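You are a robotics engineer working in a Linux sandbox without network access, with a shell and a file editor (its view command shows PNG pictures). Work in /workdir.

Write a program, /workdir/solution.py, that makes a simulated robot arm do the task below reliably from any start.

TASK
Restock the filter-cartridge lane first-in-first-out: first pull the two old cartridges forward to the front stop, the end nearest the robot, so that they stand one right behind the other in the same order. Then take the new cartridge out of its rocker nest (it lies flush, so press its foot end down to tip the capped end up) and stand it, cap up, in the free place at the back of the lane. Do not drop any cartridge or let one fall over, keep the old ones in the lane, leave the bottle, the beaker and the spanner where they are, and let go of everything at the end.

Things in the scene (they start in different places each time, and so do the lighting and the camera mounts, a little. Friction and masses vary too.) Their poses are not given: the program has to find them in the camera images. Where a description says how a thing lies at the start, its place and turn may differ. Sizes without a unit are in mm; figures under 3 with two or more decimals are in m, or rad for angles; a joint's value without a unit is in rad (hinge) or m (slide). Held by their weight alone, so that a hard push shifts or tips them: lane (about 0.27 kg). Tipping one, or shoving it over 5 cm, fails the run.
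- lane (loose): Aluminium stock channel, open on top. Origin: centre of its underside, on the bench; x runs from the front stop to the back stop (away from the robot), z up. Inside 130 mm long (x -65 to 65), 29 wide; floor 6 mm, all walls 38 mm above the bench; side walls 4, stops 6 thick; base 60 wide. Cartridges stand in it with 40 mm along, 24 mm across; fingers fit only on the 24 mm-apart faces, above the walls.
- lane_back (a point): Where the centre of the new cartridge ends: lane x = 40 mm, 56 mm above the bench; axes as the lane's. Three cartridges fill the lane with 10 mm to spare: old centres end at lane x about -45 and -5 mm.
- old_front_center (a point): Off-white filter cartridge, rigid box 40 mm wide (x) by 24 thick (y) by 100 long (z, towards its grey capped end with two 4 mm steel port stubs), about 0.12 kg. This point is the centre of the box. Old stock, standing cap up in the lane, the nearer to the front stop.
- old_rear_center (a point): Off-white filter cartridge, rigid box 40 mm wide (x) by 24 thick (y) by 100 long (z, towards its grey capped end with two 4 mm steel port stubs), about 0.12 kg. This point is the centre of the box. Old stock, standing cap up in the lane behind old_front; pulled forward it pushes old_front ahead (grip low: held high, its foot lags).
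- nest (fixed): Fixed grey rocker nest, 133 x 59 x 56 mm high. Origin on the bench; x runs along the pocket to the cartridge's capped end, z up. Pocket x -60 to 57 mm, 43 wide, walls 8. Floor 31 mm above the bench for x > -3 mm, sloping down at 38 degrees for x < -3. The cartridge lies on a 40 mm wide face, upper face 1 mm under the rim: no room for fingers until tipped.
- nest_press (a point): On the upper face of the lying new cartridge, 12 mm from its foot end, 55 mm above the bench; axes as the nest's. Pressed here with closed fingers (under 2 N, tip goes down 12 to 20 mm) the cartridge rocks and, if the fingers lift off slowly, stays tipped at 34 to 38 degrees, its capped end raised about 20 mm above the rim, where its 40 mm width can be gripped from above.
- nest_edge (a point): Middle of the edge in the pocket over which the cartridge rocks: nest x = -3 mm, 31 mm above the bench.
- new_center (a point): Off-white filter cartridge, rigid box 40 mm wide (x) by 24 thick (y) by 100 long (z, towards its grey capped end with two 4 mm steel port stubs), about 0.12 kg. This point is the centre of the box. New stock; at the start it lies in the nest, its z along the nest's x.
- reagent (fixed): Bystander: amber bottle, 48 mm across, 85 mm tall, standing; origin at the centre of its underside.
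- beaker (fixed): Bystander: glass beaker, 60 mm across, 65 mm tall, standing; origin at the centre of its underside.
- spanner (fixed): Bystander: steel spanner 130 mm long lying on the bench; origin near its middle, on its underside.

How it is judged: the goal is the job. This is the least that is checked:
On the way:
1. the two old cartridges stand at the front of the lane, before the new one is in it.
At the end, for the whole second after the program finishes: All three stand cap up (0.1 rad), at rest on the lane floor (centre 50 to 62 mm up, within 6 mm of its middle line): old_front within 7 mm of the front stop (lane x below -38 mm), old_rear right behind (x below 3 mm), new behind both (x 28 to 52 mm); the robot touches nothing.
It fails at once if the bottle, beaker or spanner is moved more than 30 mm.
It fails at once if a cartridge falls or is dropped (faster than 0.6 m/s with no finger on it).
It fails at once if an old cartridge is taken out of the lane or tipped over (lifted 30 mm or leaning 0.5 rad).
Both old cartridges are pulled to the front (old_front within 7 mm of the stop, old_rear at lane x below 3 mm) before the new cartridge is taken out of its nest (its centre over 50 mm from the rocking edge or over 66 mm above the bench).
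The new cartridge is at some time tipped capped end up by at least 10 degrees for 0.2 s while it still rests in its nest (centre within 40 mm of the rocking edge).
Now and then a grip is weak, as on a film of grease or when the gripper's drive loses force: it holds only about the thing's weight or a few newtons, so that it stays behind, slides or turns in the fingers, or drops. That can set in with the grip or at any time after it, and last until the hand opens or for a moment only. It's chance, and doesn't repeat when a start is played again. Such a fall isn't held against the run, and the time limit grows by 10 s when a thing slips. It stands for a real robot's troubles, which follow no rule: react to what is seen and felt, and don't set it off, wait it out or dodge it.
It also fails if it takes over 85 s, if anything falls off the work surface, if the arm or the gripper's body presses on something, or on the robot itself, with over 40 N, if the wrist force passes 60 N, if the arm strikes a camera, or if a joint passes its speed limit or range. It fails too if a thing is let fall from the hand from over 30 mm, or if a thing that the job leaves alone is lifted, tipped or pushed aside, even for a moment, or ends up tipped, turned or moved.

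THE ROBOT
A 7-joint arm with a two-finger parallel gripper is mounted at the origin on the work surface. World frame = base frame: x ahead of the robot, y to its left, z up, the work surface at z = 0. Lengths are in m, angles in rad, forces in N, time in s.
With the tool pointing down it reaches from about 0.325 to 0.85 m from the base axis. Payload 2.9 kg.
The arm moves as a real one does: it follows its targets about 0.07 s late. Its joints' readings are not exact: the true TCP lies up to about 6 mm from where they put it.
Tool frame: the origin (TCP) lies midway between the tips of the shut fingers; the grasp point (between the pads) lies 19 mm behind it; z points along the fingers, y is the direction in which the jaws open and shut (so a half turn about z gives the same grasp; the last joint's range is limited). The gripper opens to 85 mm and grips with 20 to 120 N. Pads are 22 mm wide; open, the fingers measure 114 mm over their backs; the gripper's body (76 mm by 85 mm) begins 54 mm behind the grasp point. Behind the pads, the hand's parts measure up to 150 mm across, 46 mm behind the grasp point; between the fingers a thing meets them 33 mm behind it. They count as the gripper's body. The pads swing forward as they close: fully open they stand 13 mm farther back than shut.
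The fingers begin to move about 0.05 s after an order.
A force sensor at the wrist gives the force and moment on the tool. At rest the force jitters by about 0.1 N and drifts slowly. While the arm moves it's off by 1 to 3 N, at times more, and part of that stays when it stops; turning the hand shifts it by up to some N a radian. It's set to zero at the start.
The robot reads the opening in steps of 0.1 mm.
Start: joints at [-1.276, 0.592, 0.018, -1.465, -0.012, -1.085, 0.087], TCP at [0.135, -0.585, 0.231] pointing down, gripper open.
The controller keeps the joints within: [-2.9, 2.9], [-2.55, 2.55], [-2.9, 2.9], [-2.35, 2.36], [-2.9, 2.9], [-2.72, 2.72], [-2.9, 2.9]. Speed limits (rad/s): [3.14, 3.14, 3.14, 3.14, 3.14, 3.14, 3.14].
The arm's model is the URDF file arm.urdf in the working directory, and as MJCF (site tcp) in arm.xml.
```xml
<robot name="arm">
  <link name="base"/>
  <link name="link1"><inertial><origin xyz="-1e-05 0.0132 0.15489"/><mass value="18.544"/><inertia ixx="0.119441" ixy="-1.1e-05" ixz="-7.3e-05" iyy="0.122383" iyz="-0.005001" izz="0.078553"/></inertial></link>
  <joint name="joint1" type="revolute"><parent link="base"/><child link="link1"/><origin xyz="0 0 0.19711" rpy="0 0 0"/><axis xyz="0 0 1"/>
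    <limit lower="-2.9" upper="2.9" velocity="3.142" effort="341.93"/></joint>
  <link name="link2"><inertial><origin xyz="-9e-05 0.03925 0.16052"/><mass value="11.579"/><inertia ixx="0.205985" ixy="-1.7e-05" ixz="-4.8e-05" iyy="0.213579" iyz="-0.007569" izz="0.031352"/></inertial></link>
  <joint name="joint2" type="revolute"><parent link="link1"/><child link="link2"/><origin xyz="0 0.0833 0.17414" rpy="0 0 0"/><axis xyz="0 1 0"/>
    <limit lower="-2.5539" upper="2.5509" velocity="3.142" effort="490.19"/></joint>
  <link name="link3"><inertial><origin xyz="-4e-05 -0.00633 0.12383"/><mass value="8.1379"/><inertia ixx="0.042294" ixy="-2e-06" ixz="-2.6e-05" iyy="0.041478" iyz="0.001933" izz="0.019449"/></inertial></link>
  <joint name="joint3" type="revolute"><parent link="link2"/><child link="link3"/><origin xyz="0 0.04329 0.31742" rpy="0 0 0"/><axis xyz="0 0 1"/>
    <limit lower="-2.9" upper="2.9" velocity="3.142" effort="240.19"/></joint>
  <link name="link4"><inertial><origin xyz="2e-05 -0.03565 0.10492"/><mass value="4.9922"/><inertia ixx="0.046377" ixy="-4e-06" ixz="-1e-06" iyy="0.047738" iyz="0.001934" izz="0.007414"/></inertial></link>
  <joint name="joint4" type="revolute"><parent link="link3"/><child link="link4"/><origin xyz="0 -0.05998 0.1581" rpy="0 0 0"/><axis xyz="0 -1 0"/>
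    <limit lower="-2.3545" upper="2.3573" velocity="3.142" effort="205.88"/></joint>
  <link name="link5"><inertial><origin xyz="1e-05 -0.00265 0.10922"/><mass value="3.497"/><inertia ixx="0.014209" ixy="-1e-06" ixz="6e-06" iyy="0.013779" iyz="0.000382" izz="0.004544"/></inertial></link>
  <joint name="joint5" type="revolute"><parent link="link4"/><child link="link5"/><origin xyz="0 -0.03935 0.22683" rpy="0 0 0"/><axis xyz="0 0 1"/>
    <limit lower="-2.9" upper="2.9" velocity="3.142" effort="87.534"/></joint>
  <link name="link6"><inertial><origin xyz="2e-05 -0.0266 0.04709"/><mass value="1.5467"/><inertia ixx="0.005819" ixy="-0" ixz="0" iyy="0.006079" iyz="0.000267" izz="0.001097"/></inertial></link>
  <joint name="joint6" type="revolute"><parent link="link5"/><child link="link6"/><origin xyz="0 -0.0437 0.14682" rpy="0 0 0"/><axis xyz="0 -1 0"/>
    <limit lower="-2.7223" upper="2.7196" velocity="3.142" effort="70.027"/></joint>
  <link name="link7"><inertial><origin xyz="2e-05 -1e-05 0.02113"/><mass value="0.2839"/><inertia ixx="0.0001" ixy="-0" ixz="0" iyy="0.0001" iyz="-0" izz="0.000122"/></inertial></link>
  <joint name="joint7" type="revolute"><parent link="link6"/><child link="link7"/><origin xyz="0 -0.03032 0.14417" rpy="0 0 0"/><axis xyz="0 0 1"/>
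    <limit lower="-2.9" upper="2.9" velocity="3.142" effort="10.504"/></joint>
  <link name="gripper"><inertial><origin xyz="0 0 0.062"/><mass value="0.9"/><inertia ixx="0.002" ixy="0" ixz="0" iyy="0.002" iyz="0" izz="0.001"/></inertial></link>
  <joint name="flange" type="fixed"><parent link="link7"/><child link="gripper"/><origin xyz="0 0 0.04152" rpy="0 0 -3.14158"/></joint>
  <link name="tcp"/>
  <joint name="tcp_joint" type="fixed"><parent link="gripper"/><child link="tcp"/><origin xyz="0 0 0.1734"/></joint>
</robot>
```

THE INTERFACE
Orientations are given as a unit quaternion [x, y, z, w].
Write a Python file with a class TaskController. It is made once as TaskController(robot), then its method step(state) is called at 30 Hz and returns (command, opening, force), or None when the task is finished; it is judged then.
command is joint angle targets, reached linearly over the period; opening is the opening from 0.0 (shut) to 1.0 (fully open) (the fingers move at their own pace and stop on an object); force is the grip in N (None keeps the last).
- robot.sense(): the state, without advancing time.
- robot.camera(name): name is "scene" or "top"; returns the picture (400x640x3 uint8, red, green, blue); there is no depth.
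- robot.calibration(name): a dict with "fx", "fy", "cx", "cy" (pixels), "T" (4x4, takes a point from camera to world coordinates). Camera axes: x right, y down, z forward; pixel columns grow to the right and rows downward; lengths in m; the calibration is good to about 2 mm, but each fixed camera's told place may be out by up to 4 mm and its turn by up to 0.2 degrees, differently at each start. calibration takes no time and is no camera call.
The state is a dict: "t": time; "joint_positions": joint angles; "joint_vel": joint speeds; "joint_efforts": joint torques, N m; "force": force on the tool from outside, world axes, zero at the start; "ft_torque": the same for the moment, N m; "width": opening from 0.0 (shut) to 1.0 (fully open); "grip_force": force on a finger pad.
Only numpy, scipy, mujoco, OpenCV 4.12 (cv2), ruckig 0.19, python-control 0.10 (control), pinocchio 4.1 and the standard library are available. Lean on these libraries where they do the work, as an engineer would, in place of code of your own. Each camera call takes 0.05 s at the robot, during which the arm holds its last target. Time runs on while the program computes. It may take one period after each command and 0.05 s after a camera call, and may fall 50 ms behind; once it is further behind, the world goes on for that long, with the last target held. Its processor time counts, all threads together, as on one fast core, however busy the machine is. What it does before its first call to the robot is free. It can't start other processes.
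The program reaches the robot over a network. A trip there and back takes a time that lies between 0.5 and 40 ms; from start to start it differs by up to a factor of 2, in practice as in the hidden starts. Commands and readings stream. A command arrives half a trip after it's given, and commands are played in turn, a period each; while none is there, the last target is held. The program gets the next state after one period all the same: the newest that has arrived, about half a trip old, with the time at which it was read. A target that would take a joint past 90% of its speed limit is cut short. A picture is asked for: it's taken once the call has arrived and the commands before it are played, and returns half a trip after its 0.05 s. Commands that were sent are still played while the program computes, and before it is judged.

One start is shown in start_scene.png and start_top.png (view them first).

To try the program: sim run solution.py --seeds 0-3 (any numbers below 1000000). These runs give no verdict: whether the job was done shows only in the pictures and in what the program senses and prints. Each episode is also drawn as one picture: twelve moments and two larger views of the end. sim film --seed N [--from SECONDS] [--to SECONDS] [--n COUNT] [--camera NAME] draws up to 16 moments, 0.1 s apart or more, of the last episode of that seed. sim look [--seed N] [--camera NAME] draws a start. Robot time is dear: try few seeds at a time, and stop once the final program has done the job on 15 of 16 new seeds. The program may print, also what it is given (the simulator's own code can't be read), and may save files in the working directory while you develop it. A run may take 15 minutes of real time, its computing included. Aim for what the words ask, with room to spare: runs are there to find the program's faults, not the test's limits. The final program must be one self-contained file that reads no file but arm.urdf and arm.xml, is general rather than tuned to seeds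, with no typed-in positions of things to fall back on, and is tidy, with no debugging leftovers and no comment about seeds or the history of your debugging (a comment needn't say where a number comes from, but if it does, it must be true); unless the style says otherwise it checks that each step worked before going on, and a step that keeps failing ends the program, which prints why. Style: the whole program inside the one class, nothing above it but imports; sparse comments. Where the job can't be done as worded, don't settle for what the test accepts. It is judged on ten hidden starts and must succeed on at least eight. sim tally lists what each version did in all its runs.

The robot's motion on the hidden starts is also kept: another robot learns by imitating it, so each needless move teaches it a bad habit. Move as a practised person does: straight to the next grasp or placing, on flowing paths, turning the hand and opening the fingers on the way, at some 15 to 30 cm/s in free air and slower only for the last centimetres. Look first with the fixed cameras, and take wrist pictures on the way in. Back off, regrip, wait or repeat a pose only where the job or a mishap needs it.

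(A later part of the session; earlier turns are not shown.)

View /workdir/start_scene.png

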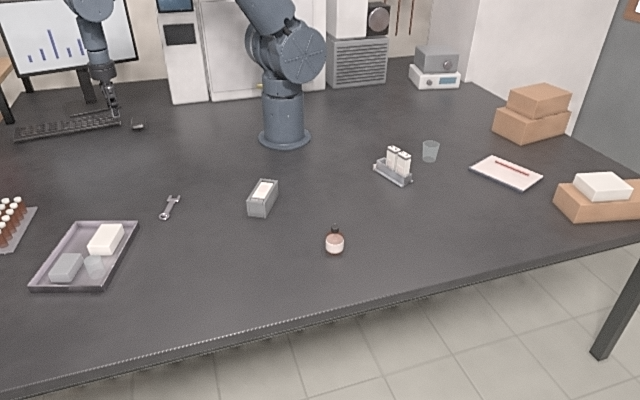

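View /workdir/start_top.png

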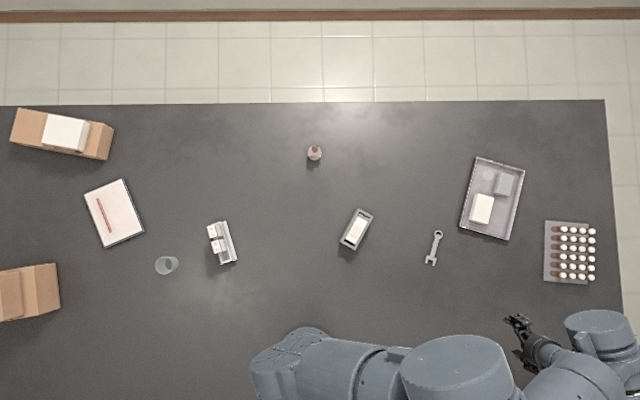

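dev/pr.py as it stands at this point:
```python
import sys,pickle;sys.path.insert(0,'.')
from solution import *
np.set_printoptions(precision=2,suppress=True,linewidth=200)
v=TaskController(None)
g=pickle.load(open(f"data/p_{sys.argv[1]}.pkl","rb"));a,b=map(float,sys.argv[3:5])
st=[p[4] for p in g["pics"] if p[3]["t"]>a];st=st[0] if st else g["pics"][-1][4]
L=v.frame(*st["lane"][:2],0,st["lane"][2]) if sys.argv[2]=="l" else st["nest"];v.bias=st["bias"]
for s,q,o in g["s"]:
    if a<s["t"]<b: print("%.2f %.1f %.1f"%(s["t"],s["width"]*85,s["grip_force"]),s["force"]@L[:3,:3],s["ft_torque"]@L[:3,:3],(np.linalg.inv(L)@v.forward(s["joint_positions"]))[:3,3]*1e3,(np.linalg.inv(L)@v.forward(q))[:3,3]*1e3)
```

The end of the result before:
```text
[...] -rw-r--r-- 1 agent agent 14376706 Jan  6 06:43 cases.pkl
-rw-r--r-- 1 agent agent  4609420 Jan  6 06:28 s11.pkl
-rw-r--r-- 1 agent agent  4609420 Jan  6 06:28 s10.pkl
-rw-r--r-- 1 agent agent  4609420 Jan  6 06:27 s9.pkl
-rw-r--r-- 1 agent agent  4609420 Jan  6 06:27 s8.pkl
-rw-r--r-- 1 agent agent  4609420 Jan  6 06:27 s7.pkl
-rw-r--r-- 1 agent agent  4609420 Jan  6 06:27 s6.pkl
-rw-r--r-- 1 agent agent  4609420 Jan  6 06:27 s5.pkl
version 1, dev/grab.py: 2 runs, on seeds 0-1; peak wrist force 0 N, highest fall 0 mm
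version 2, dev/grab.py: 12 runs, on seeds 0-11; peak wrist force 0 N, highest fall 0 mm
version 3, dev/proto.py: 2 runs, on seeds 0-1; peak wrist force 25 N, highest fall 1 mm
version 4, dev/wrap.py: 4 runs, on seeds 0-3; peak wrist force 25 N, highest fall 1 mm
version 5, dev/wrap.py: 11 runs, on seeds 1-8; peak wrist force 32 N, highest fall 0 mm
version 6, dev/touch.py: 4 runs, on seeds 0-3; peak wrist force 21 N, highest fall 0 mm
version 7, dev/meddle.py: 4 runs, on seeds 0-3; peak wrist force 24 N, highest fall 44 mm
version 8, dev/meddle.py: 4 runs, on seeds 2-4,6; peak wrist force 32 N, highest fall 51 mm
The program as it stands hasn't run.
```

```bash
cd /workdir && python dev/pr.py 46401 l 3.8 7.0; echo; python dev/pr.py 42434 l 3.6 7.0; echo;  python dev/pr.py 45800 l 3.6 7.0
```

```text
3.81 58.0 0.0 [-0.42 -0.67  0.26] [-0.03 -0.   -0.01] [36.63 -0.05 93.84] [36.45 -0.71 78.82]
3.84 58.0 0.0 [-0.25 -0.79 -0.48] [-0.01 -0.02 -0.01] [36.42 -0.02 88.58] [36.45 -0.71 76.34]
3.88 58.0 0.0 [-0.76 -0.26 -0.43] [-0.01  0.02 -0.02] [35.9   0.2  83.57] [36.45 -0.71 74.21]
3.91 58.0 0.0 [-0.74  0.43 -1.06] [ 0.01  0.01 -0.02] [35.47  0.53 79.21] [36.45 -0.71 72.19]
3.94 58.0 0.0 [-0.34  0.68 -1.47] [ 0.03  0.01 -0.03] [35.14  0.77 75.69] [36.45 -0.71 70.2 ]
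3.98 58.0 0.0 [-0.6   0.82 -0.92] [ 0.04  0.01 -0.02] [34.99  0.72 73.05] [36.45 -0.71 68.34]
4.01 58.0 0.0 [-0.79  0.03 -0.62] [-0.    0.02 -0.01] [35.08  0.26 71.22] [36.45 -0.71 66.79]
4.04 58.0 0.0 [-0.65 -0.24 -0.29] [-0.02  0.02 -0.02] [35.43 -0.37 69.95] [36.45 -0.71 65.74]
4.08 58.0 0.0 [-0.69 -0.6   0.41] [-0.03  0.01 -0.01] [35.97 -0.93 68.93] [36.44 -0.71 65.21]
4.11 58.0 0.0 [-0.54 -0.73  0.44] [-0.03  0.   -0.01] [36.42 -1.25 67.88] [36.44 -0.71 65.03]
4.14 58.0 0.0 [-0.22 -0.33  0.12] [-0.03 -0.   -0.02] [36.64 -1.28 66.79] [36.44 -0.71 65.  ]
4.17 58.0 0.0 [-0.36 -0.01 -0.22] [-0. -0. -0.] [36.56 -1.11 65.73] [36.46 -0.48 65.  ]
4.29 58.0 0.0 [-0.52 -0.23  0.13] [-0.02  0.01 -0.01] [36.2  -1.14 64.78] [36.51  0.16 65.  ]
4.33 58.0 0.0 [-0.41 -0.33  0.5 ] [-0.02  0.01 -0.01] [36.39 -1.19 65.01] [36.57  1.02 65.  ]
4.36 56.5 0.0 [-0.25 -0.11  0.37] [-0.02 -0.   -0.01] [36.46 -1.13 65.05] [36.63  1.89 65.  ]
4.39 52.1 0.0 [-0.59 -0.15 -0.11] [-0.01  0.01 -0.01] [36.33 -1.06 64.92] [36.68  2.52 65.  ]
4.42 47.4 0.0 [-0.77 -0.63 -0.14] [-0.05  0.03 -0.01] [36.16 -0.83 64.74] [36.7   2.75 65.  ]
4.46 42.4 0.0 [-0.61 -0.63 -0.39] [-0.05  0.03  0.  ] [36.22 -0.14 64.76] [36.7   2.75 65.  ]
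4.49 37.4 0.0 [-0.22 -0.71 -0.32] [-0.02 -0.01  0.  ] [36.4   0.95 64.87] [36.7   2.75 65.  ]
4.53 32.5 0.0 [-0.58 -0.37  0.33] [ 0.01  0.   -0.  ] [36.57  2.16 64.96] [36.7   2.75 65.  ]
4.56 31.2 0.0 [-0.5   0.22  0.34] [ 0.05  0.01 -0.01] [36.62  3.07 64.94] [36.7   2.75 65.  ]
4.59 31.1 0.0 [-0.54  0.04  0.31] [0.02 0.02 0.  ] [36.53  3.4  64.83] [36.7   2.75 65.  ]
4.62 29.6 0.0 [-0.58 -0.18  0.19] [ 0.    0.01 -0.02] [36.45  3.23 64.78] [36.7   2.75 65.  ]
4.66 27.4 0.0 [-0.82 -0.55  0.15] [-0.03  0.02 -0.01] [36.46  2.84 64.81] [36.7   2.75 65.  ]
4.69 25.1 0.0 [-0.62 -0.73  0.3 ] [-0.04  0.   -0.01] [36.5   2.63 64.89] [36.7   2.75 65.  ]
4.72 23.4 49.3 [-2.12  0.93  8.79] [ 0.06  0.21 -0.03] [36.54  2.77 65.01] [36.7   2.75 65.22]
4.76 23.4 48.9 [ 0.11 -0.51 -0.23] [-0.03 -0.05 -0.02] [36.83  3.07 65.16] [36.7   2.75 65.62]
4.79 23.4 50.1 [-0.61  0.23  7.43] [ 0.16  0.06 -0.03] [36.68  3.24 65.01] [36.66  2.75 66.24]
4.83 23.4 49.7 [-0.59  1.14  5.33] [ 0.29 -0.1  -0.01] [36.74  3.24 65.01] [36.48  2.76 66.94]
4.86 23.4 49.5 [-0.36  0.63  4.05] [ 0.39 -0.12 -0.02] [36.71  3.02 65.02] [35.95  2.77 67.51]
4.89 23.4 48.9 [ 0.16 -0.29 -1.15] [-0.02 -0.05 -0.03] [36.68  2.97 65.06] [34.92  2.79 67.85]
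4.92 23.4 48.9 [-1.37 -0.21 -2.02] [-0.    0.1  -0.02] [36.35  2.98 65.3 ] [33.43  2.83 67.98]
4.96 23.4 48.9 [-0.72 -0.21 -1.55] [-0.01  0.03 -0.01] [36.81  2.95 66.21] [31.68  2.87 68.  ]
4.99 23.4 48.9 [ 1.02 -0.35 -0.43] [-0.01 -0.12 -0.01] [37.24  2.95 67.41] [29.85  2.91 68.  ]
5.03 23.4 48.9 [ 0.47 -0.04  0.24] [-0.01 -0.1  -0.02] [36.13  2.86 68.01] [28.01  2.95 68.  ]
5.06 23.4 48.9 [-0.15 -0.22 -0.09] [-0.03 -0.01 -0.02] [33.76  2.94 67.87] [26.18  2.99 68.  ]
5.09 23.4 49.0 [ 0.55 -0.58 -0.82] [-0.01 -0.27 -0.02] [31.53  3.06 67.44] [24.35  3.03 68.  ]
5.12 23.8 10.0 [ 0.98 -0.54 -1.79] [-0.01 -0.2  -0.  ] [29.53  3.27 67.23] [22.51  3.07 68.  ]
5.16 23.9 0.0 [-0.59  0.1  -0.3 ] [ 0.02  0.03 -0.01] [27.42  3.36 67.28] [20.68  3.12 68.  ]
5.19 23.9 0.1 [-0.62 -0.05 -0.21] [ 0.02 -0.   -0.02] [25.52  3.21 67.56] [18.85  3.16 68.  ]
5.22 23.9 0.7 [-0.64  0.06 -0.37] [ 0.09 -0.08 -0.03] [23.73  2.93 67.9 ] [17.02  3.2  68.  ]
5.26 23.9 0.7 [-0.24 -0.05 -0.37] [ 0.05 -0.13 -0.02] [22.09  2.69 68.29] [15.18  3.24 68.  ]
5.29 23.9 0.6 [0.15 0.11 0.01] [ 0.08 -0.13 -0.02] [20.53  2.65 68.66] [13.35  3.28 68.  ]
5.33 23.9 0.5 [ 0.21  0.02 -0.13] [ 0.06 -0.13 -0.03] [18.97  2.66 68.95] [11.52  3.32 68.  ]
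5.36 23.9 0.9 [1.2  0.64 0.14] [ 0.11 -0.26 -0.04] [17.39  2.68 69.14] [ 9.69  3.36 68.  ]
5.39 23.9 1.0 [0.78 0.38 0.75] [ 0.14 -0.23 -0.04] [15.71  2.69 69.22] [ 7.94  3.4  68.  ]
5.42 23.9 1.8 [1.   0.54 1.42] [ 0.21 -0.3  -0.03] [13.96  2.65 69.25] [ 6.41  3.43 67.98]
5.46 23.9 1.9 [1.18 0.51 1.7 ] [ 0.21 -0.31 -0.02] [12.2   2.61 69.23] [ 5.2   3.45 67.94]
5.49 23.9 2.3 [1.33 0.25 2.13] [ 0.24 -0.33 -0.03] [10.36  2.58 69.2 ] [ 4.27  3.46 67.87]
5.53 23.9 1.5 [0.76 0.36 1.86] [ 0.13 -0.24 -0.02] [ 8.46  2.71 69.1 ] [ 3.51  3.46 67.78]
5.56 23.9 0.6 [ 0.27 -0.65  1.32] [ 0.02 -0.15 -0.02] [ 6.63  2.92 69.  ] [ 2.78  3.46 67.69]
5.59 23.9 0.5 [-0.02 -0.31  1.03] [-0.01 -0.1  -0.  ] [ 5.06  3.13 68.89] [ 2.05  3.46 67.6 ]
5.62 23.9 0.4 [ 0.03 -0.31  0.92] [-0.02 -0.1   0.  ] [ 3.96  3.23 68.78] [ 1.32  3.46 67.51]
5.66 23.9 0.5 [ 0.45 -0.28  1.05] [-0.03 -0.12 -0.  ] [ 3.22  3.23 68.67] [ 0.6   3.46 67.42]
5.69 23.9 0.5 [ 0.15 -0.19  1.25] [-0.03 -0.14 -0.01] [ 2.68  3.23 68.51] [-0.13  3.46 67.33]
5.72 23.9 0.4 [ 0.32 -0.05  1.1 ] [-0.03 -0.13 -0.01] [ 2.12  3.29 68.26] [-0.86  3.46 67.24]
5.76 23.9 0.5 [-0.32 -0.1   1.24] [-0.05 -0.11 -0.02] [ 1.43  3.35 67.93] [-1.59  3.46 67.15]
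5.79 23.9 0.7 [-0.29 -0.58  1.26] [-0.06 -0.12 -0.02] [ 0.66  3.36 67.58] [-2.31  3.46 67.05]
5.83 23.9 0.7 [-0.13 -0.52  1.11] [-0.06 -0.12 -0.01] [-0.11  3.38 67.33] [-3.04  3.46 66.96]
5.86 23.9 0.7 [ 0.13 -0.35  0.93] [-0.06 -0.15 -0.  ] [-0.91  3.38 67.1 ] [-3.77  3.46 66.87]
5.89 23.9 0.7 [ 0.66 -0.53  0.87] [-0.04 -0.16 -0.  ] [-1.66  3.41 66.95] [-4.5   3.46 66.78]
5.92 23.9 0.6 [ 0.19 -0.24  0.96] [-0.05 -0.13 -0.02] [-2.44  3.44 66.83] [-5.22  3.46 66.69]
5.96 23.9 0.5 [ 0.15 -0.21  0.64] [-0.04 -0.11 -0.01] [-3.21  3.46 66.74] [-5.95  3.46 66.6 ]
5.99 23.9 0.4 [-0.01  0.11  0.39] [-0.04 -0.11 -0.02] [-3.99  3.47 66.67] [-6.68  3.46 66.51]
6.03 23.9 0.4 [-0.12 -0.43  0.27] [-0.01 -0.09 -0.02] [-4.74  3.48 66.59] [-7.41  3.46 66.42]
6.06 23.9 0.3 [-0.16 -0.05  0.45] [-0.02 -0.09 -0.02] [-5.46  3.47 66.56] [-8.14  3.46 66.33]
6.09 23.9 0.2 [-0.32 -0.39  0.89] [-0.01 -0.06 -0.02] [-6.18  3.48 66.52] [-8.86  3.46 66.24]
6.12 23.9 0.1 [-0.48 -0.24  0.23] [-0.02 -0.01 -0.02] [-6.95  3.47 66.45] [-9.55  3.46 66.15]
6.16 23.9 0.1 [-0.36 -0.07  0.16] [-0.02 -0.01 -0.  ] [-7.72  3.47 66.34] [-10.12   3.46  66.08]
6.19 23.9 0.1 [-0.64 -0.15  0.11] [-0.02 -0.01 -0.02] [-8.44  3.48 66.26] [-10.5    3.46  66.03]
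6.22 23.9 0.0 [-0.52 -0.18  0.41] [-0.   -0.01 -0.02] [-9.16  3.48 66.17] [-10.68   3.46  66.01]
6.26 23.9 0.0 [-0.57  0.18  0.54] [-0.02  0.02 -0.01] [-9.84  3.48 66.12] [-10.74   3.46  66.  ]
6.29 23.9 0.0 [-0.56  0.01  0.44] [-0.01  0.01 -0.03] [-10.4    3.47  66.1 ] [-10.75   3.46  66.  ]
6.33 23.9 0.0 [-0.65  0.06  0.09] [-0.01  0.03 -0.02] [-10.81   3.47  66.1 ] [-10.81   3.46  66.  ]
6.36 23.9 0.0 [-0.58  0.11  0.14] [ 0.    0.02 -0.02] [-11.02   3.46  66.14] [-10.81   3.46  66.  ]
6.39 23.9 0.0 [-0.66 -0.06  0.2 ] [-0.01  0.03 -0.02] [-10.97   3.45  66.22] [-10.81   3.46  66.  ]
6.42 23.9 0.0 [-0.46  0.06  0.2 ] [-0.02  0.   -0.02] [-10.89   3.45  66.22] [-10.81   3.46  66.  ]
6.46 23.9 0.0 [-0.39 -0.22  0.09] [-0.    0.   -0.02] [-10.88   3.47  66.2 ] [-10.81   3.46  66.  ]
6.49 25.4 0.0 [-0.66 -0.03  0.1 ] [-0.    0.02 -0.02] [-10.95   3.47  66.14] [-10.81   3.46  66.  ]
6.53 29.9 0.0 [-0.69 -0.12  0.01] [ 0.01  0.01 -0.02] [-10.95   3.49  66.13] [-10.81   3.46  66.  ]
6.56 34.7 0.0 [-0.62 -0.15  0.18] [-0.    0.   -0.01] [-10.87   3.47  66.18] [-10.81   3.46  66.  ]
6.59 39.7 0.0 [-0.54 -0.06  0.22] [ 0.    0.02 -0.01] [-10.88   3.49  66.19] [-10.81   3.46  66.  ]
6.62 44.6 0.0 [-0.57 -0.14  0.15] [ 0.    0.01 -0.01] [-10.91   3.47  66.17] [-10.81   3.46  66.29]
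6.66 49.6 0.0 [-0.61 -0.11  0.06] [-0.    0.01 -0.02] [-10.91   3.48  66.15] [-10.81   3.46  66.96]
6.69 53.4 0.0 [-0.72 -0.23  0.06] [ 0.    0.01 -0.01] [-10.93   3.48  66.15] [-10.81   3.46  68.26]
6.72 54.0 0.0 [-0.52 -0.09 -0.05] [-0.    0.01 -0.01] [-10.91   3.47  66.17] [-10.8    3.46  70.31]
6.76 54.0 0.0 [-0.56 -0.11 -0.09] [-0.    0.01 -0.02] [-10.89   3.46  66.19] [-10.8    3.46  73.17]
6.79 54.0 0.0 [-0.42 -0.09 -0.1 ] [ 0.    0.01 -0.01] [-10.88   3.53  66.25] [-10.79   3.46  76.87]
6.83 54.0 0.0 [ 0.19 -0.34 -0.57] [-0.01 -0.03 -0.01] [-11.22   3.5   66.71] [-10.78   3.46  81.44]
6.86 54.0 0.0 [-0.52 -0.18 -1.01] [ 0.01  0.03 -0.01] [-12.22   3.6   68.  ] [-10.78   3.45  86.85]
6.89 54.0 0.0 [-0.89 -0.6  -1.  ] [-0.    0.04 -0.01] [-12.94   3.6   70.5 ] [-10.77   3.45  92.92]
6.92 54.0 0.0 [-0.39 -0.26 -0.5 ] [ 0.    0.01 -0.02] [-13.22   3.53  74.15] [-10.77   3.45  99.39]
6.96 54.0 0.0 [-0.72 -0.09 -0.22] [-0.01  0.01 -0.01] [-13.23   3.37  78.89] [-10.76   3.45 106.02]
6.99 54.0 0.0 [-0.99 -0.37 -0.53] [-0.01  0.02 -0.02] [-12.95   3.21  84.69] [-10.77   3.45 112.59]

3.62 58.0 0.0 [-0.73  0.21 -0.21] [ 0. -0.  0.] [  53.52 -159.11  156.46] [  49.19 -126.88  153.3 ]
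3.65 58.0 0.0 [-0.01  0.34 -0.37] [ 0.   -0.02  0.01] [  52.81 -149.91  155.65] [  48.4  -117.83  152.5 ]
3.68 58.0 0.0 [ 0.02 -0.18  0.63] [ 0. -0.  0.] [  51.79 -140.94  154.85] [  47.62 -108.77  151.69]
3.72 58.0 0.0 [ 0.06  0.04 -0.11] [-0.02  0.02  0.  ] [  50.71 -132.05  154.  ] [ 46.83 -99.72 150.89]
3.75 58.0 0.0 [-0.57 -0.2   0.75] [-0.01  0.01  0.01] [  49.8  -123.02  153.16] [ 46.04 -90.66 150.08]
3.78 58.0 0.0 [-0.64 -0.16  0.37] [-0. -0. -0.] [  48.96 -113.95  152.29] [ 45.26 -81.6  149.28]
3.82 58.0 0.0 [-0.57  0.48  0.25] [ 0. -0. -0.] [  48.14 -104.86  151.45] [ 44.47 -72.55 148.48]
3.85 58.0 0.0 [-0.49 -0.46  0.87] [0.01 0.   0.01] [ 47.31 -95.8  150.59] [ 43.69 -63.5  147.67]
3.88 58.0 0.0 [-0.89 -0.23  0.85] [ 0.   -0.    0.01] [ 46.46 -86.75 149.74] [ 42.91 -54.54 146.88]
3.92 58.0 0.0 [-0.49 -0.96  0.78] [-0.01 -0.    0.  ] [ 45.59 -77.7  148.88] [ 42.14 -45.86 146.05]
3.95 58.0 0.0 [-0.11 -1.03  0.53] [0.01 0.01 0.01] [ 44.72 -68.64 148.02] [ 41.42 -37.76 145.06]
3.98 58.0 0.0 [ 0.79 -0.2   0.04] [ 0.   -0.    0.01] [ 43.88 -59.61 147.16] [ 40.77 -30.48 143.71]
4.02 58.0 0.0 [0.22 0.34 0.06] [ 0.01 -0.    0.  ] [ 43.02 -50.64 146.27] [ 40.2  -24.11 141.85]
4.05 58.0 0.0 [ 0.15  1.29 -0.29] [ 0.03  0.01 -0.01] [ 42.21 -41.89 145.33] [ 39.72 -18.65 139.39]
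4.08 58.0 0.0 [-0.69  0.86 -0.09] [0.06 0.01 0.01] [ 41.5  -33.61 144.24] [ 39.31 -13.99 136.34]
4.12 58.0 0.0 [-1.09 -0.5   0.16] [0.08 0.01 0.02] [ 41.01 -25.94 142.84] [ 38.97 -10.08 132.73]
4.15 58.0 0.0 [-0.86  0.38  0.79] [ 0.12 -0.   -0.01] [ 40.52 -19.42 141.03] [ 38.69  -6.87 128.61]
4.18 58.0 0.0 [-0.16  0.57  1.17] [ 0.1  -0.01 -0.01] [ 39.72 -14.65 138.73] [ 38.47  -4.33 124.04]
4.22 58.0 0.0 [-0.5  -0.52  0.68] [0.04 0.04 0.01] [ 38.96 -11.09 135.78] [ 38.31  -2.43 119.13]
4.25 58.0 0.0 [-0.33  0.06  0.34] [0.04 0.02 0.01] [ 38.74  -7.77 132.13] [ 38.19  -1.13 114.02]
4.28 58.0 0.0 [0.15 0.77 0.82] [ 0.07 -0.02  0.  ] [ 38.81  -4.76 127.84] [ 38.13  -0.33 108.77]
4.32 58.0 0.0 [-0.95  0.17  0.84] [0.05 0.04 0.01] [ 38.59  -2.62 122.91] [ 38.09   0.06 103.47]
4.35 58.0 0.0 [-0.65  0.09  0.42] [ 0.    0.02 -0.  ] [ 38.58  -0.88 117.68] [38.08  0.21 98.16]
4.38 58.0 0.0 [1.   1.23 0.33] [ 0.09 -0.06  0.01] [ 38.78   0.58 112.28] [38.07  0.24 92.97]
4.42 58.0 0.0 [ 0.65 -0.32  0.85] [ 0.03 -0.02  0.  ] [ 38.27   0.95 106.51] [38.07  0.24 88.11]
4.45 58.0 0.0 [ 0.01  0.66 -0.47] [-0.01  0.02  0.01] [ 37.62   1.01 100.62] [38.06  0.24 83.86]
4.48 58.0 0.0 [-0.1   0.46 -0.86] [ 0.04 -0.01 -0.01] [37.29  1.08 94.9 ] [38.05  0.23 80.38]
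4.52 58.0 0.0 [-0.95 -0.03 -0.09] [ 0.02 -0.    0.01] [37.11  0.74 89.49] [38.04  0.23 77.61]
4.55 58.0 0.0 [-0.13 -0.04 -0.31] [-0.01 -0.01  0.  ] [36.97  0.22 84.48] [38.04  0.23 75.32]
4.58 58.0 0.0 [-0.45  0.14 -0.87] [ 0.   -0.01  0.  ] [36.88 -0.12 80.01] [38.04  0.23 73.26]
4.62 58.0 0.0 [-0.56  0.08 -1.28] [-0.   -0.01 -0.01] [36.72 -0.39 76.31] [38.04  0.23 71.26]
4.65 58.0 0.0 [-0.65  0.1  -1.02] [-0.    0.01 -0.  ] [36.62 -0.59 73.54] [38.04  0.23 69.31]
4.68 58.0 0.0 [-0.06 -0.01 -0.56] [ 0.01 -0.   -0.  ] [36.81 -0.58 71.61] [38.04  0.23 67.56]
4.72 58.0 0.0 [-0.12  0.06  0.24] [ 0.01 -0.01  0.01] [37.19 -0.4  70.22] [38.04  0.23 66.23]
4.75 58.0 0.0 [-0.25  0.08  0.05] [ 0.01 -0.   -0.  ] [37.6  -0.15 69.02] [38.04  0.23 65.44]
4.78 58.0 0.0 [-0.27  0.17  0.28] [ 0.   -0.02  0.01] [38.01  0.15 67.91] [38.04  0.23 65.1 ]
4.82 58.0 0.0 [-0.42  0.11  0.53] [ 0.02 -0.02  0.01] [38.21  0.31 66.79] [38.04  0.23 65.01]
4.85 58.0 0.0 [-0.2   0.17 -0.01] [ 0.01 -0.02  0.01] [38.2   0.3  65.79] [38.04  0.23 65.  ]
4.88 58.0 0.0 [-0.29 -0.06 -0.05] [ 0.02  0.   -0.  ] [38.05  0.18 65.04] [37.99  0.47 65.  ]
4.99 58.0 0.0 [-0.23  0.06  0.7 ] [0.02 0.   0.  ] [37.99  0.06 64.83] [37.86  1.13 65.  ]
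5.03 58.0 0.0 [0.03 0.09 0.6 ] [ 0.03 -0.02 -0.  ] [38.06  0.08 64.88] [37.67  2.04 65.  ]
5.06 55.6 0.0 [-0.2  -0.17  0.19] [-0.   -0.01  0.  ] [37.97  0.01 64.78] [37.49  2.94 65.  ]
5.09 51.0 0.0 [-0.2  -0.22  0.18] [-0.01 -0.01 -0.  ] [37.79  0.02 64.7 ] [37.35  3.6  65.  ]
5.12 46.1 0.0 [-0.34 -0.42  0.07] [-0.05  0.01  0.  ] [37.54  0.38 64.74] [37.3   3.85 65.  ]
5.16 41.1 0.0 [-0.51 -0.77 -0.31] [-0.04  0.02  0.01] [37.51  1.38 64.96] [37.3   3.85 65.  ]
5.19 36.1 0.0 [-0.17 -0.07  0.03] [ 0.01 -0.01  0.  ] [37.79  2.91 65.31] [37.3   3.85 65.  ]
5.22 31.8 0.0 [-0.32  0.54  0.28] [0.04 0.   0.01] [38.03  4.19 65.64] [37.3   3.85 65.  ]
5.26 31.1 0.0 [-0.16  0.54  0.38] [ 0.06 -0.01  0.  ] [38.13  4.71 65.86] [37.3   3.85 65.  ]
5.29 29.2 0.0 [-0.45 -0.08  0.02] [ 0.03 -0.   -0.  ] [38.    4.41 65.92] [37.3   3.85 65.  ]
5.33 26.9 0.0 [-0.68 -0.4  -0.01] [-0.01  0.01  0.01] [37.8   3.87 65.88] [37.3   3.85 65.  ]
5.36 24.6 0.0 [-0.42 -0.63 -0.17] [-0.03  0.01 -0.  ] [37.71  3.62 65.82] [37.3   3.85 65.  ]
5.39 23.4 49.0 [-1.17 -1.41 -0.13] [-0.12  0.1  -0.01] [37.86  3.82 66.  ] [37.12  3.85 65.18]
5.42 23.4 49.0 [-0.2   0.25 -0.33] [0.01 0.   0.01] [37.86  4.11 65.95] [36.77  3.85 65.49]
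5.46 23.4 49.5 [-0.91 -0.05  5.74] [-0.12  0.29  0.  ] [37.91  4.13 65.92] [36.12  3.85 65.95]
5.49 23.4 49.6 [-1.43  1.43  5.79] [0.41 0.31 0.03] [37.9   4.04 65.91] [35.12  3.84 66.42]
5.53 23.4 50.0 [-0.89  0.46  7.76] [0.07 0.18 0.01] [37.9   4.1  65.93] [33.77  3.84 66.77]
5.56 23.4 49.2 [0.36 0.68 0.29] [ 0.16 -0.12 -0.  ] [37.82  4.05 65.95] [32.13  3.83 66.94]
5.59 23.4 49.0 [ 0.27 -0.27  0.14] [ 0.05 -0.17 -0.  ] [37.29  3.79 65.95] [30.34  3.82 66.99]
5.62 23.4 48.9 [ 0.56 -0.54 -0.65] [-0.04 -0.05  0.01] [36.29  3.68 65.98] [28.51  3.8  67.  ]
5.66 23.4 48.9 [ 1.48  0.45 -0.71] [ 0.08 -0.14 -0.01] [34.86  3.56 66.  ] [26.67  3.79 67.  ]
5.69 23.4 48.9 [ 4.29  1.62 -0.64] [ 0.23 -0.39  0.  ] [33.25  3.54 65.99] [24.84  3.78 67.  ]
5.72 23.4 49.0 [ 5.33  1.34 -0.04] [ 0.17 -0.42  0.02] [31.43  3.61 65.98] [23.01  3.77 67.  ]
5.76 23.4 49.0 [ 7.33 -1.35  0.65] [-0.11 -0.71  0.02] [29.32  3.74 65.97] [21.17  3.75 67.  ]
5.79 23.4 49.9 [ 8.58 -2.15  4.48] [-0.43 -1.66  0.02] [27.02  3.89 65.96] [19.34  3.74 67.  ]
5.83 23.4 49.9 [-1.83  0.74  5.12] [ 0.13 -0.33 -0.01] [24.32  3.98 65.92] [17.51  3.73 67.  ]
5.86 23.4 49.2 [ 0.71 -1.49  0.88] [-0.24 -0.17  0.01] [22.45  4.07 66.07] [15.67  3.71 67.  ]
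5.89 23.4 49.2 [ 7.03  0.34 -0.61] [-0.02 -1.04  0.01] [20.53  4.16 65.99] [13.84  3.7  67.  ]
5.92 23.4 49.2 [ 0.85  1.1  -0.84] [ 0.14 -0.3   0.01] [18.34  4.3  66.03] [12.01  3.69 67.  ]
5.96 23.4 49.2 [ 0.24 -0.73 -0.59] [-0.03 -0.28  0.01] [16.06  3.95 65.97] [10.17  3.68 67.  ]
5.99 23.4 49.2 [-0.1  -0.27 -1.42] [ 0.03 -0.12 -0.  ] [13.97  3.73 66.02] [ 8.34  3.66 67.  ]
6.03 23.4 49.2 [ 0.3 -0.1 -1.3] [-0.01 -0.15 -0.  ] [12.15  3.49 66.14] [ 6.51  3.65 67.  ]
6.06 23.4 49.2 [ 0.12  0.   -1.72] [-0.   -0.15  0.  ] [10.43  3.39 66.3 ] [ 4.77  3.64 67.  ]
6.09 23.4 49.2 [ 0.23 -0.24 -1.55] [-0.02 -0.15  0.01] [ 8.74  3.41 66.47] [ 3.24  3.63 66.98]
6.12 23.4 49.2 [ 0.27 -0.04 -1.74] [ 0.01 -0.14  0.  ] [ 7.07  3.48 66.64] [ 2.05  3.62 66.96]
6.16 23.4 49.2 [ 0.4   0.14 -1.39] [-0.   -0.14  0.01] [ 5.41  3.57 66.81] [ 1.17  3.62 66.92]
6.19 23.4 49.2 [ 0.03  0.13 -1.52] [-0.   -0.14  0.01] [ 3.76  3.64 66.94] [ 0.46  3.62 66.87]
6.22 23.4 49.2 [-0.35  0.15 -1.29] [ 0.01 -0.11  0.01] [ 2.31  3.69 67.06] [-0.2   3.62 66.82]
6.26 23.4 49.2 [-0.15  0.25 -1.04] [-0.01 -0.1  -0.01] [ 1.17  3.76 67.16] [-0.87  3.62 66.78]
6.29 23.4 49.2 [-0.45 -0.01 -0.96] [ 0.   -0.11  0.01] [ 0.34  3.79 67.2 ] [-1.53  3.62 66.73]
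6.33 23.4 49.2 [ 0.58 -0.15 -0.15] [-0.04 -0.24  0.01] [-0.18  3.8  67.2 ] [-2.2   3.62 66.68]
6.36 23.4 49.2 [ 0.79 -0.04  0.05] [-0.05 -0.28  0.01] [-0.49  3.86 67.22] [-2.86  3.62 66.63]
6.39 23.4 49.2 [ 1.18 -0.01  0.15] [-0.02 -0.32  0.01] [-0.88  3.84 67.16] [-3.53  3.62 66.59]
6.42 23.4 49.2 [1.17 0.14 0.1 ] [ 0.   -0.31 -0.  ] [-1.41  3.87 67.04] [-4.19  3.62 66.54]
6.46 23.4 49.2 [ 1.24 -0.01 -0.07] [ 0.01 -0.3  -0.  ] [-2.08  3.85 66.88] [-4.86  3.62 66.49]
6.49 23.4 49.2 [1.03 0.35 0.14] [ 0.02 -0.3   0.  ] [-2.8   3.78 66.73] [-2.8   3.62 66.49]
6.53 23.4 49.2 [ 1.14  0.13 -0.16] [ 0.02 -0.31 -0.  ] [-3.56  3.72 66.6 ] [-2.8   3.62 66.49]
6.56 23.4 49.2 [-0.19  0.05 -0.48] [ 0.03 -0.14 -0.  ] [-4.34  3.59 66.51] [-2.8   3.62 66.49]
6.59 23.4 49.2 [-1.14  0.74 -0.58] [0.09 0.1  0.01] [-4.37  3.7  66.42] [-2.8   3.62 66.49]
6.62 23.4 49.2 [ 0.44  0.49 -0.25] [ 0.09 -0.04  0.01] [-3.59  3.27 66.13] [-2.8   3.62 66.49]
6.66 25.7 0.0 [ 0.93 -0.95  0.32] [-0.08 -0.06  0.01] [-3.06  2.28 65.72] [-2.8   3.62 66.49]
6.69 30.4 0.0 [ 0.41 -0.9  -0.24] [-0.08 -0.04 -0.  ] [-3.02  2.29 65.7 ] [-2.8   3.62 66.49]
6.72 35.3 0.0 [-0.52  0.23  0.25] [ 0.03  0.01 -0.  ] [-3.22  3.38 66.08] [-2.8   3.62 66.49]
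6.76 40.2 0.0 [-0.48  0.93  0.61] [ 0.1   0.03 -0.  ] [-3.24  4.09 66.32] [-2.8   3.62 66.78]
6.79 45.3 0.0 [-0.31  0.09  0.37] [ 0.04 -0.    0.01] [-2.95  3.71 66.22] [-2.8   3.62 67.47]
6.83 50.2 0.0 [ 0.26 -0.94 -0.01] [-0.06 -0.02  0.  ] [-2.67  3.03 66.02] [-2.8   3.62 68.84]
6.86 53.6 0.0 [ 0.58 -0.38 -0.  ] [-0.03 -0.05  0.01] [-2.71  3.04 66.03] [-2.79  3.62 71.06]
6.89 54.0 0.0 [-0.24  0.51 -0.81] [ 0.05  0.02 -0.  ] [-3.09  3.38 66.43] [-2.78  3.62 74.17]
6.92 54.0 0.0 [-0.93  0.19 -0.67] [0.06 0.07 0.01] [-3.2   3.24 67.51] [-2.77  3.62 78.16]
6.96 54.0 0.0 [-0.56 -0.66  0.09] [-0.   -0.02  0.  ] [-2.76  2.71 69.31] [-2.76  3.63 83.05]
6.99 54.0 0.0 [ 0.35 -0.58 -0.  ] [-0.01 -0.05 -0.  ] [-2.64  2.24 71.45] [-2.74  3.63 88.83]

3.63 58.0 0.0 [1.73 1.19 1.43] [ 0.06 -0.11 -0.01] [ 29.04  -6.78 136.53] [ 36.86  -2.44 121.71]
3.67 58.0 0.0 [2.3  0.6  1.07] [ 0.04 -0.09 -0.  ] [ 31.48  -4.63 133.44] [ 38.07  -1.52 116.68]
3.70 58.0 0.0 [1.06 0.18 1.14] [ 0.04  0.01 -0.01] [ 33.11  -3.02 129.8 ] [ 38.86  -0.92 111.49]
3.73 58.0 0.0 [0.9  0.22 1.36] [ 0.04 -0.01 -0.01] [ 34.96  -1.96 125.57] [ 39.3   -0.58 106.21]
3.77 58.0 0.0 [ 1.31 -0.31  0.87] [ 0.01 -0.08 -0.01] [ 36.82  -1.16 120.78] [ 39.5   -0.43 100.89]
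3.80 58.0 0.0 [1.18 0.18 0.04] [ 0.02  0.01 -0.01] [ 37.94  -0.53 115.51] [39.55 -0.39 95.62]
3.83 58.0 0.0 [ 1.99 -0.11  0.07] [ 0.01 -0.03 -0.01] [ 39.18  -0.18 110.23] [39.56 -0.38 90.55]
3.87 58.0 0.0 [ 2.83 -0.48  0.23] [ 0.02 -0.1   0.  ] [ 40.03  -0.07 104.94] [39.55 -0.38 85.96]
3.90 58.0 0.0 [ 1.43 -0.39 -0.02] [ 0.   -0.   -0.01] [39.92 -0.05 99.48] [39.55 -0.37 82.07]
3.93 58.0 0.0 [ 1.65 -0.51 -0.44] [-0.01 -0.01 -0.01] [39.76 -0.02 93.99] [39.54 -0.37 78.96]
3.97 58.0 0.0 [ 1.14  0.41 -0.77] [-0.01 -0.02 -0.01] [39.46  0.1  88.63] [39.54 -0.37 76.46]
4.00 58.0 0.0 [ 0.38 -0.03 -0.58] [-0.01  0.   -0.02] [38.97  0.34 83.63] [39.54 -0.37 74.31]
4.03 58.0 0.0 [ 0.58  0.75 -0.37] [ 0.   -0.01 -0.01] [38.62  0.65 79.29] [39.54 -0.37 72.29]
4.07 58.0 0.0 [ 0.64  0.82 -0.77] [ 0.   -0.   -0.01] [38.35  0.89 75.77] [39.54 -0.37 70.3 ]
4.10 58.0 0.0 [ 0.57  0.63 -1.17] [ 0.03 -0.01 -0.01] [38.16  0.81 73.12] [39.54 -0.37 68.42]
4.13 58.0 0.0 [ 0.49  0.43 -0.77] [ 0.    0.   -0.02] [38.17  0.35 71.3 ] [39.54 -0.37 66.85]
4.17 58.0 0.0 [ 0.52 -0.16 -0.33] [-0.01 -0.   -0.01] [38.45 -0.33 70.04] [39.54 -0.37 65.78]
4.20 58.0 0.0 [ 0.38 -0.09  0.02] [-0.02 -0.01 -0.01] [38.88 -0.94 68.98] [39.54 -0.37 65.23]
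4.23 58.0 0.0 [0.46 0.02 0.09] [-0.03 -0.03 -0.01] [39.29 -1.26 67.91] [39.54 -0.37 65.04]
4.27 58.0 0.0 [ 1.03  0.   -0.21] [-0.01 -0.03 -0.01] [39.52 -1.3  66.8 ] [39.54 -0.37 65.  ]
4.30 58.0 0.0 [ 1.09  0.15 -0.15] [ 0.   -0.02 -0.01] [39.5  -1.16 65.77] [39.5  -0.22 65.  ]
4.42 58.0 0.0 [0.79 0.11 0.1 ] [-0.    0.   -0.02] [39.35 -0.51 64.85] [39.41  0.19 65.  ]
4.46 58.0 0.0 [1.18 0.09 0.58] [ 0.02 -0.02 -0.01] [39.61 -0.28 65.02] [39.28  0.76 65.  ]
4.49 56.5 0.0 [ 1.   -0.09  0.17] [ 0.01 -0.03 -0.01] [39.62 -0.13 65.02] [39.15  1.32 65.  ]
4.53 52.1 0.0 [ 0.74 -0.06 -0.22] [-0.02  0.   -0.01] [39.44 -0.07 64.84] [39.06  1.73 65.  ]
4.56 47.4 0.0 [ 1.27 -0.05  0.13] [-0.03 -0.03 -0.01] [39.35  0.13 64.72] [39.02  1.88 65.  ]
4.59 42.4 0.0 [0.92 0.01 0.57] [-0.03 -0.02 -0.  ] [38.92  0.59 64.59] [39.02  1.88 65.  ]
4.62 37.4 0.0 [ 0.26 -0.06  0.08] [-0.    0.05 -0.01] [38.41  1.37 64.36] [39.02  1.88 65.  ]
4.66 32.5 0.0 [ 0.58  0.45 -0.35] [ 0.03  0.02 -0.01] [38.48  2.12 64.26] [39.02  1.88 65.  ]
4.69 29.8 0.0 [0.96 0.54 0.07] [ 0.03 -0.01 -0.01] [38.87  2.49 64.52] [39.02  1.88 65.  ]
4.72 27.4 0.0 [0.86 0.51 0.06] [ 0.01 -0.01 -0.01] [39.22  2.52 64.91] [39.02  1.88 65.  ]
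4.76 25.1 0.0 [1.02 0.5  0.33] [ 0.02 -0.02 -0.01] [39.31  2.38 65.05] [39.02  1.88 65.  ]
4.79 23.4 49.7 [ 0.36  2.07 18.44] [ 0.61 -0.22 -0.02] [39.13  2.24 64.9 ] [38.84  1.88 65.18]
4.83 23.4 49.0 [ 1.96  0.5  -0.61] [ 0.03 -0.14 -0.01] [39.3   2.22 64.97] [38.48  1.88 65.49]
4.86 23.4 49.2 [ 1.16  0.1  -0.11] [-0.04 -0.04 -0.01] [39.27  2.32 64.94] [37.83  1.88 65.95]
4.89 23.4 49.4 [ 1.22 -0.04  1.04] [-0.07 -0.08 -0.01] [39.28  2.31 64.95] [36.84  1.89 66.42]
4.92 23.4 49.1 [ 1.58  0.29 -0.73] [-0.02 -0.1  -0.01] [39.26  2.3  64.97] [35.49  1.9  66.77]
4.96 23.4 49.0 [ 1.26  0.47 -1.2 ] [-0.02 -0.06 -0.02] [38.83  2.35 65.  ] [33.85  1.91 66.94]
4.99 23.4 49.0 [ 0.9   0.07 -1.43] [-0.01 -0.04 -0.02] [37.86  2.48 65.2 ] [32.06  1.93 66.99]
5.03 23.4 49.0 [ 0.71  0.02 -1.1 ] [ 0.01  0.   -0.01] [36.57  2.62 65.66] [30.23  1.95 67.  ]
5.06 23.4 49.0 [ 0.75  0.04 -0.88] [-0.   -0.01 -0.01] [35.32  2.59 66.23] [28.4   1.97 67.  ]
5.09 23.4 49.0 [ 1.08  0.71 -0.89] [ 0.06 -0.05  0.  ] [34.04  2.58 66.71] [26.56  1.99 67.  ]
5.12 23.4 49.0 [ 0.93  0.58 -0.85] [ 0.27 -0.14  0.02] [32.32  2.15 67.11] [24.73  2.01 67.  ]
5.16 23.4 49.0 [ 1.55  0.51 -1.16] [ 0.2  -0.11  0.01] [30.27  1.67 67.39] [22.9   2.03 67.  ]
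5.19 23.4 49.0 [ 0.94  0.37 -0.97] [ 0.15 -0.09  0.  ] [28.26  1.51 67.61] [21.06  2.05 67.  ]
5.22 23.4 49.0 [ 1.09  0.04 -0.91] [-0.03  0.02 -0.  ] [26.33  1.62 67.84] [19.23  2.07 67.  ]
5.26 23.4 49.0 [ 0.8   0.53 -1.14] [ 0.02 -0.   -0.02] [24.53  1.85 67.97] [17.4   2.09 67.  ]
5.29 23.4 49.0 [ 0.92  0.36 -1.23] [ 0.01 -0.02 -0.01] [22.8   1.99 68.  ] [15.56  2.11 67.  ]
5.33 23.4 49.0 [ 0.63  0.1  -1.26] [ 0.   -0.01 -0.01] [21.01  2.06 67.94] [13.73  2.13 67.  ]
5.36 23.4 49.1 [ 1.17 -0.3  -0.89] [ 0.   -0.17 -0.  ] [19.4   2.04 67.91] [11.9   2.15 67.  ]
5.39 23.4 49.1 [ 1.49 -0.05 -1.11] [-0.   -0.21 -0.02] [17.76  1.97 67.89] [10.06  2.17 67.  ]
5.42 23.4 49.1 [ 1.66 -0.2  -0.5 ] [ 0.01 -0.18 -0.02] [15.9   1.91 67.82] [ 8.23  2.19 67.  ]
5.46 23.4 49.1 [ 1.76  0.07 -0.54] [-0.01 -0.18 -0.01] [14.    1.87 67.7 ] [ 6.41  2.2  67.  ]
5.49 23.4 49.1 [ 1.64  0.16 -0.82] [-0.02 -0.19 -0.02] [12.02  1.83 67.56] [ 4.7   2.22 67.  ]
5.53 23.4 49.1 [ 1.57 -0.19 -1.08] [-0.01 -0.17 -0.02] [10.06  1.8  67.48] [ 3.23  2.24 66.98]
5.56 23.4 49.1 [ 1.39  0.11 -0.81] [-0.   -0.18 -0.02] [ 8.14  1.79 67.39] [ 2.1   2.24 66.95]
5.59 23.4 49.1 [ 1.5   0.11 -0.95] [-0.01 -0.17 -0.01] [ 6.27  1.78 67.35] [ 1.26  2.25 66.91]
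5.62 23.4 49.1 [ 1.47  0.16 -0.93] [-0.01 -0.15 -0.01] [ 4.51  1.8  67.33] [ 0.57  2.25 66.86]
5.66 23.4 49.1 [ 0.57 -0.25 -1.58] [-0.01 -0.09 -0.01] [ 2.86  1.81 67.33] [-0.1   2.25 66.82]
5.69 23.4 49.1 [ 0.75  0.13 -1.63] [-0.01 -0.08 -0.02] [ 1.55  1.8  67.35] [-0.76  2.25 66.77]
5.72 23.4 49.1 [ 0.88  0.01 -1.57] [-0.01 -0.1  -0.01] [ 0.69  1.82 67.38] [-1.43  2.25 66.72]
5.76 23.4 49.1 [ 1.11 -0.12 -0.86] [-0.01 -0.14 -0.  ] [ 0.15  1.83 67.38] [-2.09  2.25 66.67]
5.79 23.4 49.1 [ 1.92  0.05 -0.69] [-0.01 -0.2  -0.  ] [-0.14  1.85 67.37] [-2.76  2.25 66.63]
5.83 23.4 49.1 [ 2.08 -0.   -0.62] [-0.03 -0.21 -0.02] [-0.46  1.92 67.28] [-3.42  2.25 66.58]
5.86 23.4 49.1 [ 1.94 -0.24 -0.67] [-0.01 -0.2  -0.01] [-1.03  1.99 67.08] [-4.09  2.25 66.53]
5.89 23.4 49.1 [ 1.56  0.01 -0.71] [-0.01 -0.21 -0.01] [-1.73  2.04 66.86] [-4.75  2.25 66.48]
5.92 23.4 49.1 [ 1.7  -0.06 -0.74] [-0.   -0.19 -0.01] [-2.53  2.1  66.64] [-5.42  2.25 66.44]
5.96 23.4 49.1 [ 1.71 -0.09 -0.63] [-0.01 -0.18 -0.01] [-3.35  2.17 66.46] [-6.08  2.25 66.39]
5.99 23.4 49.1 [ 1.54 -0.32 -0.85] [-0.   -0.19 -0.02] [-4.13  2.2  66.34] [-6.75  2.25 66.34]
6.03 23.4 49.1 [ 1.46 -0.38 -0.74] [ 0.   -0.21 -0.01] [-4.86  2.18 66.27] [-7.41  2.25 66.29]
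6.06 23.4 49.1 [ 2.7  -0.18 -1.2 ] [ 0.04 -0.46  0.  ] [-5.12  2.22 66.31] [-8.08  2.25 66.25]
6.09 23.4 49.1 [ 2.78 -0.29 -1.2 ] [ 0.   -0.53 -0.01] [-5.57  2.25 66.35] [-5.57  2.25 66.25]
6.12 23.4 49.1 [ 2.59 -0.22 -0.94] [ 0.03 -0.45 -0.  ] [-6.28  2.3  66.34] [-5.57  2.25 66.25]
6.16 23.4 49.1 [ 3.01 -0.1  -1.85] [ 0.01 -0.5  -0.01] [-6.98  2.31 66.35] [-5.57  2.25 66.25]
6.19 23.4 49.1 [ 0.58  0.18 -0.79] [ 0.02 -0.01 -0.02] [-7.36  2.22 66.34] [-5.57  2.25 66.25]
6.22 23.4 49.1 [ 0.52 -0.16 -0.78] [-0.01  0.01 -0.01] [-6.86  2.18 66.02] [-5.57  2.25 66.25]
6.26 24.7 0.0 [ 1.28  0.17 -0.07] [-0.01 -0.04 -0.01] [-6.12  2.18 65.53] [-5.57  2.25 66.25]
6.29 29.2 0.0 [ 1.38  0.06 -0.61] [-0.01 -0.06 -0.01] [-5.79  2.07 65.43] [-5.57  2.25 66.25]
6.33 34.2 0.0 [0.92 0.58 0.04] [ 0.   -0.01 -0.02] [-5.96  1.91 65.89] [-5.57  2.25 66.25]
6.36 39.1 0.0 [0.99 0.13 0.62] [-0.01 -0.01 -0.01] [-6.    1.77 66.39] [-5.57  2.25 66.25]
6.39 44.0 0.0 [1.06 0.22 0.54] [-0.   -0.03 -0.01] [-5.98  1.81 66.42] [-5.57  2.25 66.53]
6.42 48.9 0.0 [0.89 0.21 0.03] [ 0.01 -0.03  0.  ] [-6.17  1.98 66.09] [-5.57  2.25 67.22]
6.46 53.2 0.0 [ 0.82  0.29 -0.37] [ 0.01  0.01 -0.  ] [-6.41  2.04 65.85] [-5.56  2.25 68.6 ]
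6.49 54.0 0.0 [ 0.73 -0.07 -0.06] [ 0.01  0.02 -0.  ] [-6.32  1.89 66.03] [-5.56  2.24 70.81]
6.53 54.0 0.0 [ 1.16 -0.3  -0.27] [-0.02 -0.03 -0.01] [-6.04  1.81 66.33] [-5.56  2.24 73.92]
6.56 54.0 0.0 [ 1.28  0.18 -0.95] [ 0.01 -0.04 -0.01] [-6.23  1.88 66.89] [-5.55  2.24 77.92]
6.59 54.0 0.0 [ 0.55 -0.09 -1.01] [ 0.    0.04 -0.02] [-6.78  1.81 68.17] [-5.54  2.23 82.81]
6.62 54.0 0.0 [ 1.42  0.52 -0.37] [-0.01 -0.02 -0.02] [-6.83  1.77 70.24] [-5.53  2.23 88.58]
6.66 54.0 0.0 [ 0.87  0.08 -0.48] [-0.   -0.04 -0.02] [-7.05  1.82 72.84] [-5.52  2.22 95.17]
6.69 54.0 0.0 [ 1.05  0.47 -1.78] [-0.01 -0.01 -0.02] [-7.55  1.93 76.09] [ -5.52   2.23 102.3 ]
6.72 54.0 0.0 [ 1.05 -0.13 -1.15] [-0.03  0.02 -0.01] [-7.9   2.06 80.48] [ -5.59   2.36 109.46]
6.76 54.0 0.0 [ 0.96  0.76 -1.18] [-0.01 -0.   -0.02] [-7.85  2.35 86.16] [ -5.8    2.76 116.14]
6.79 54.0 0.0 [ 0.47  0.48 -0.71] [-0.01 -0.   -0.01] [-7.48  2.65 92.98] [ -6.25   3.6  121.99]
6.83 54.0 0.0 [ 0.7   0.3  -0.45] [ 0.01 -0.02 -0.01] [ -6.91   2.95 100.58] [ -6.97   4.99 126.93]
6.86 54.0 0.0 [ 0.49 -0.26  0.57] [ 0.02 -0.02 -0.  ] [ -6.29   3.02 108.56] [ -7.97   6.92 131.05]
6.89 54.0 0.0 [ 0.69 -0.06  1.22] [-0.   -0.03 -0.01] [ -5.78   2.85 116.39] [ -9.26   9.41 134.43]
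6.92 54.0 0.0 [ 1.48 -1.03  2.09] [-0.12 -0.03 -0.01] [ -5.51   2.85 123.61] [-10.84  12.48 137.15]
6.96 54.0 0.0 [ 0.66 -0.72  1.84] [-0.07 -0.01 -0.  ] [ -5.96   4.18 129.49] [-12.77  16.22 139.24]
6.99 52.7 0.0 [ 0.99 -0.14  1.25] [-0.02  0.02 -0.  ] [ -6.44   6.4  134.18] [-15.07  20.7  140.69]
```

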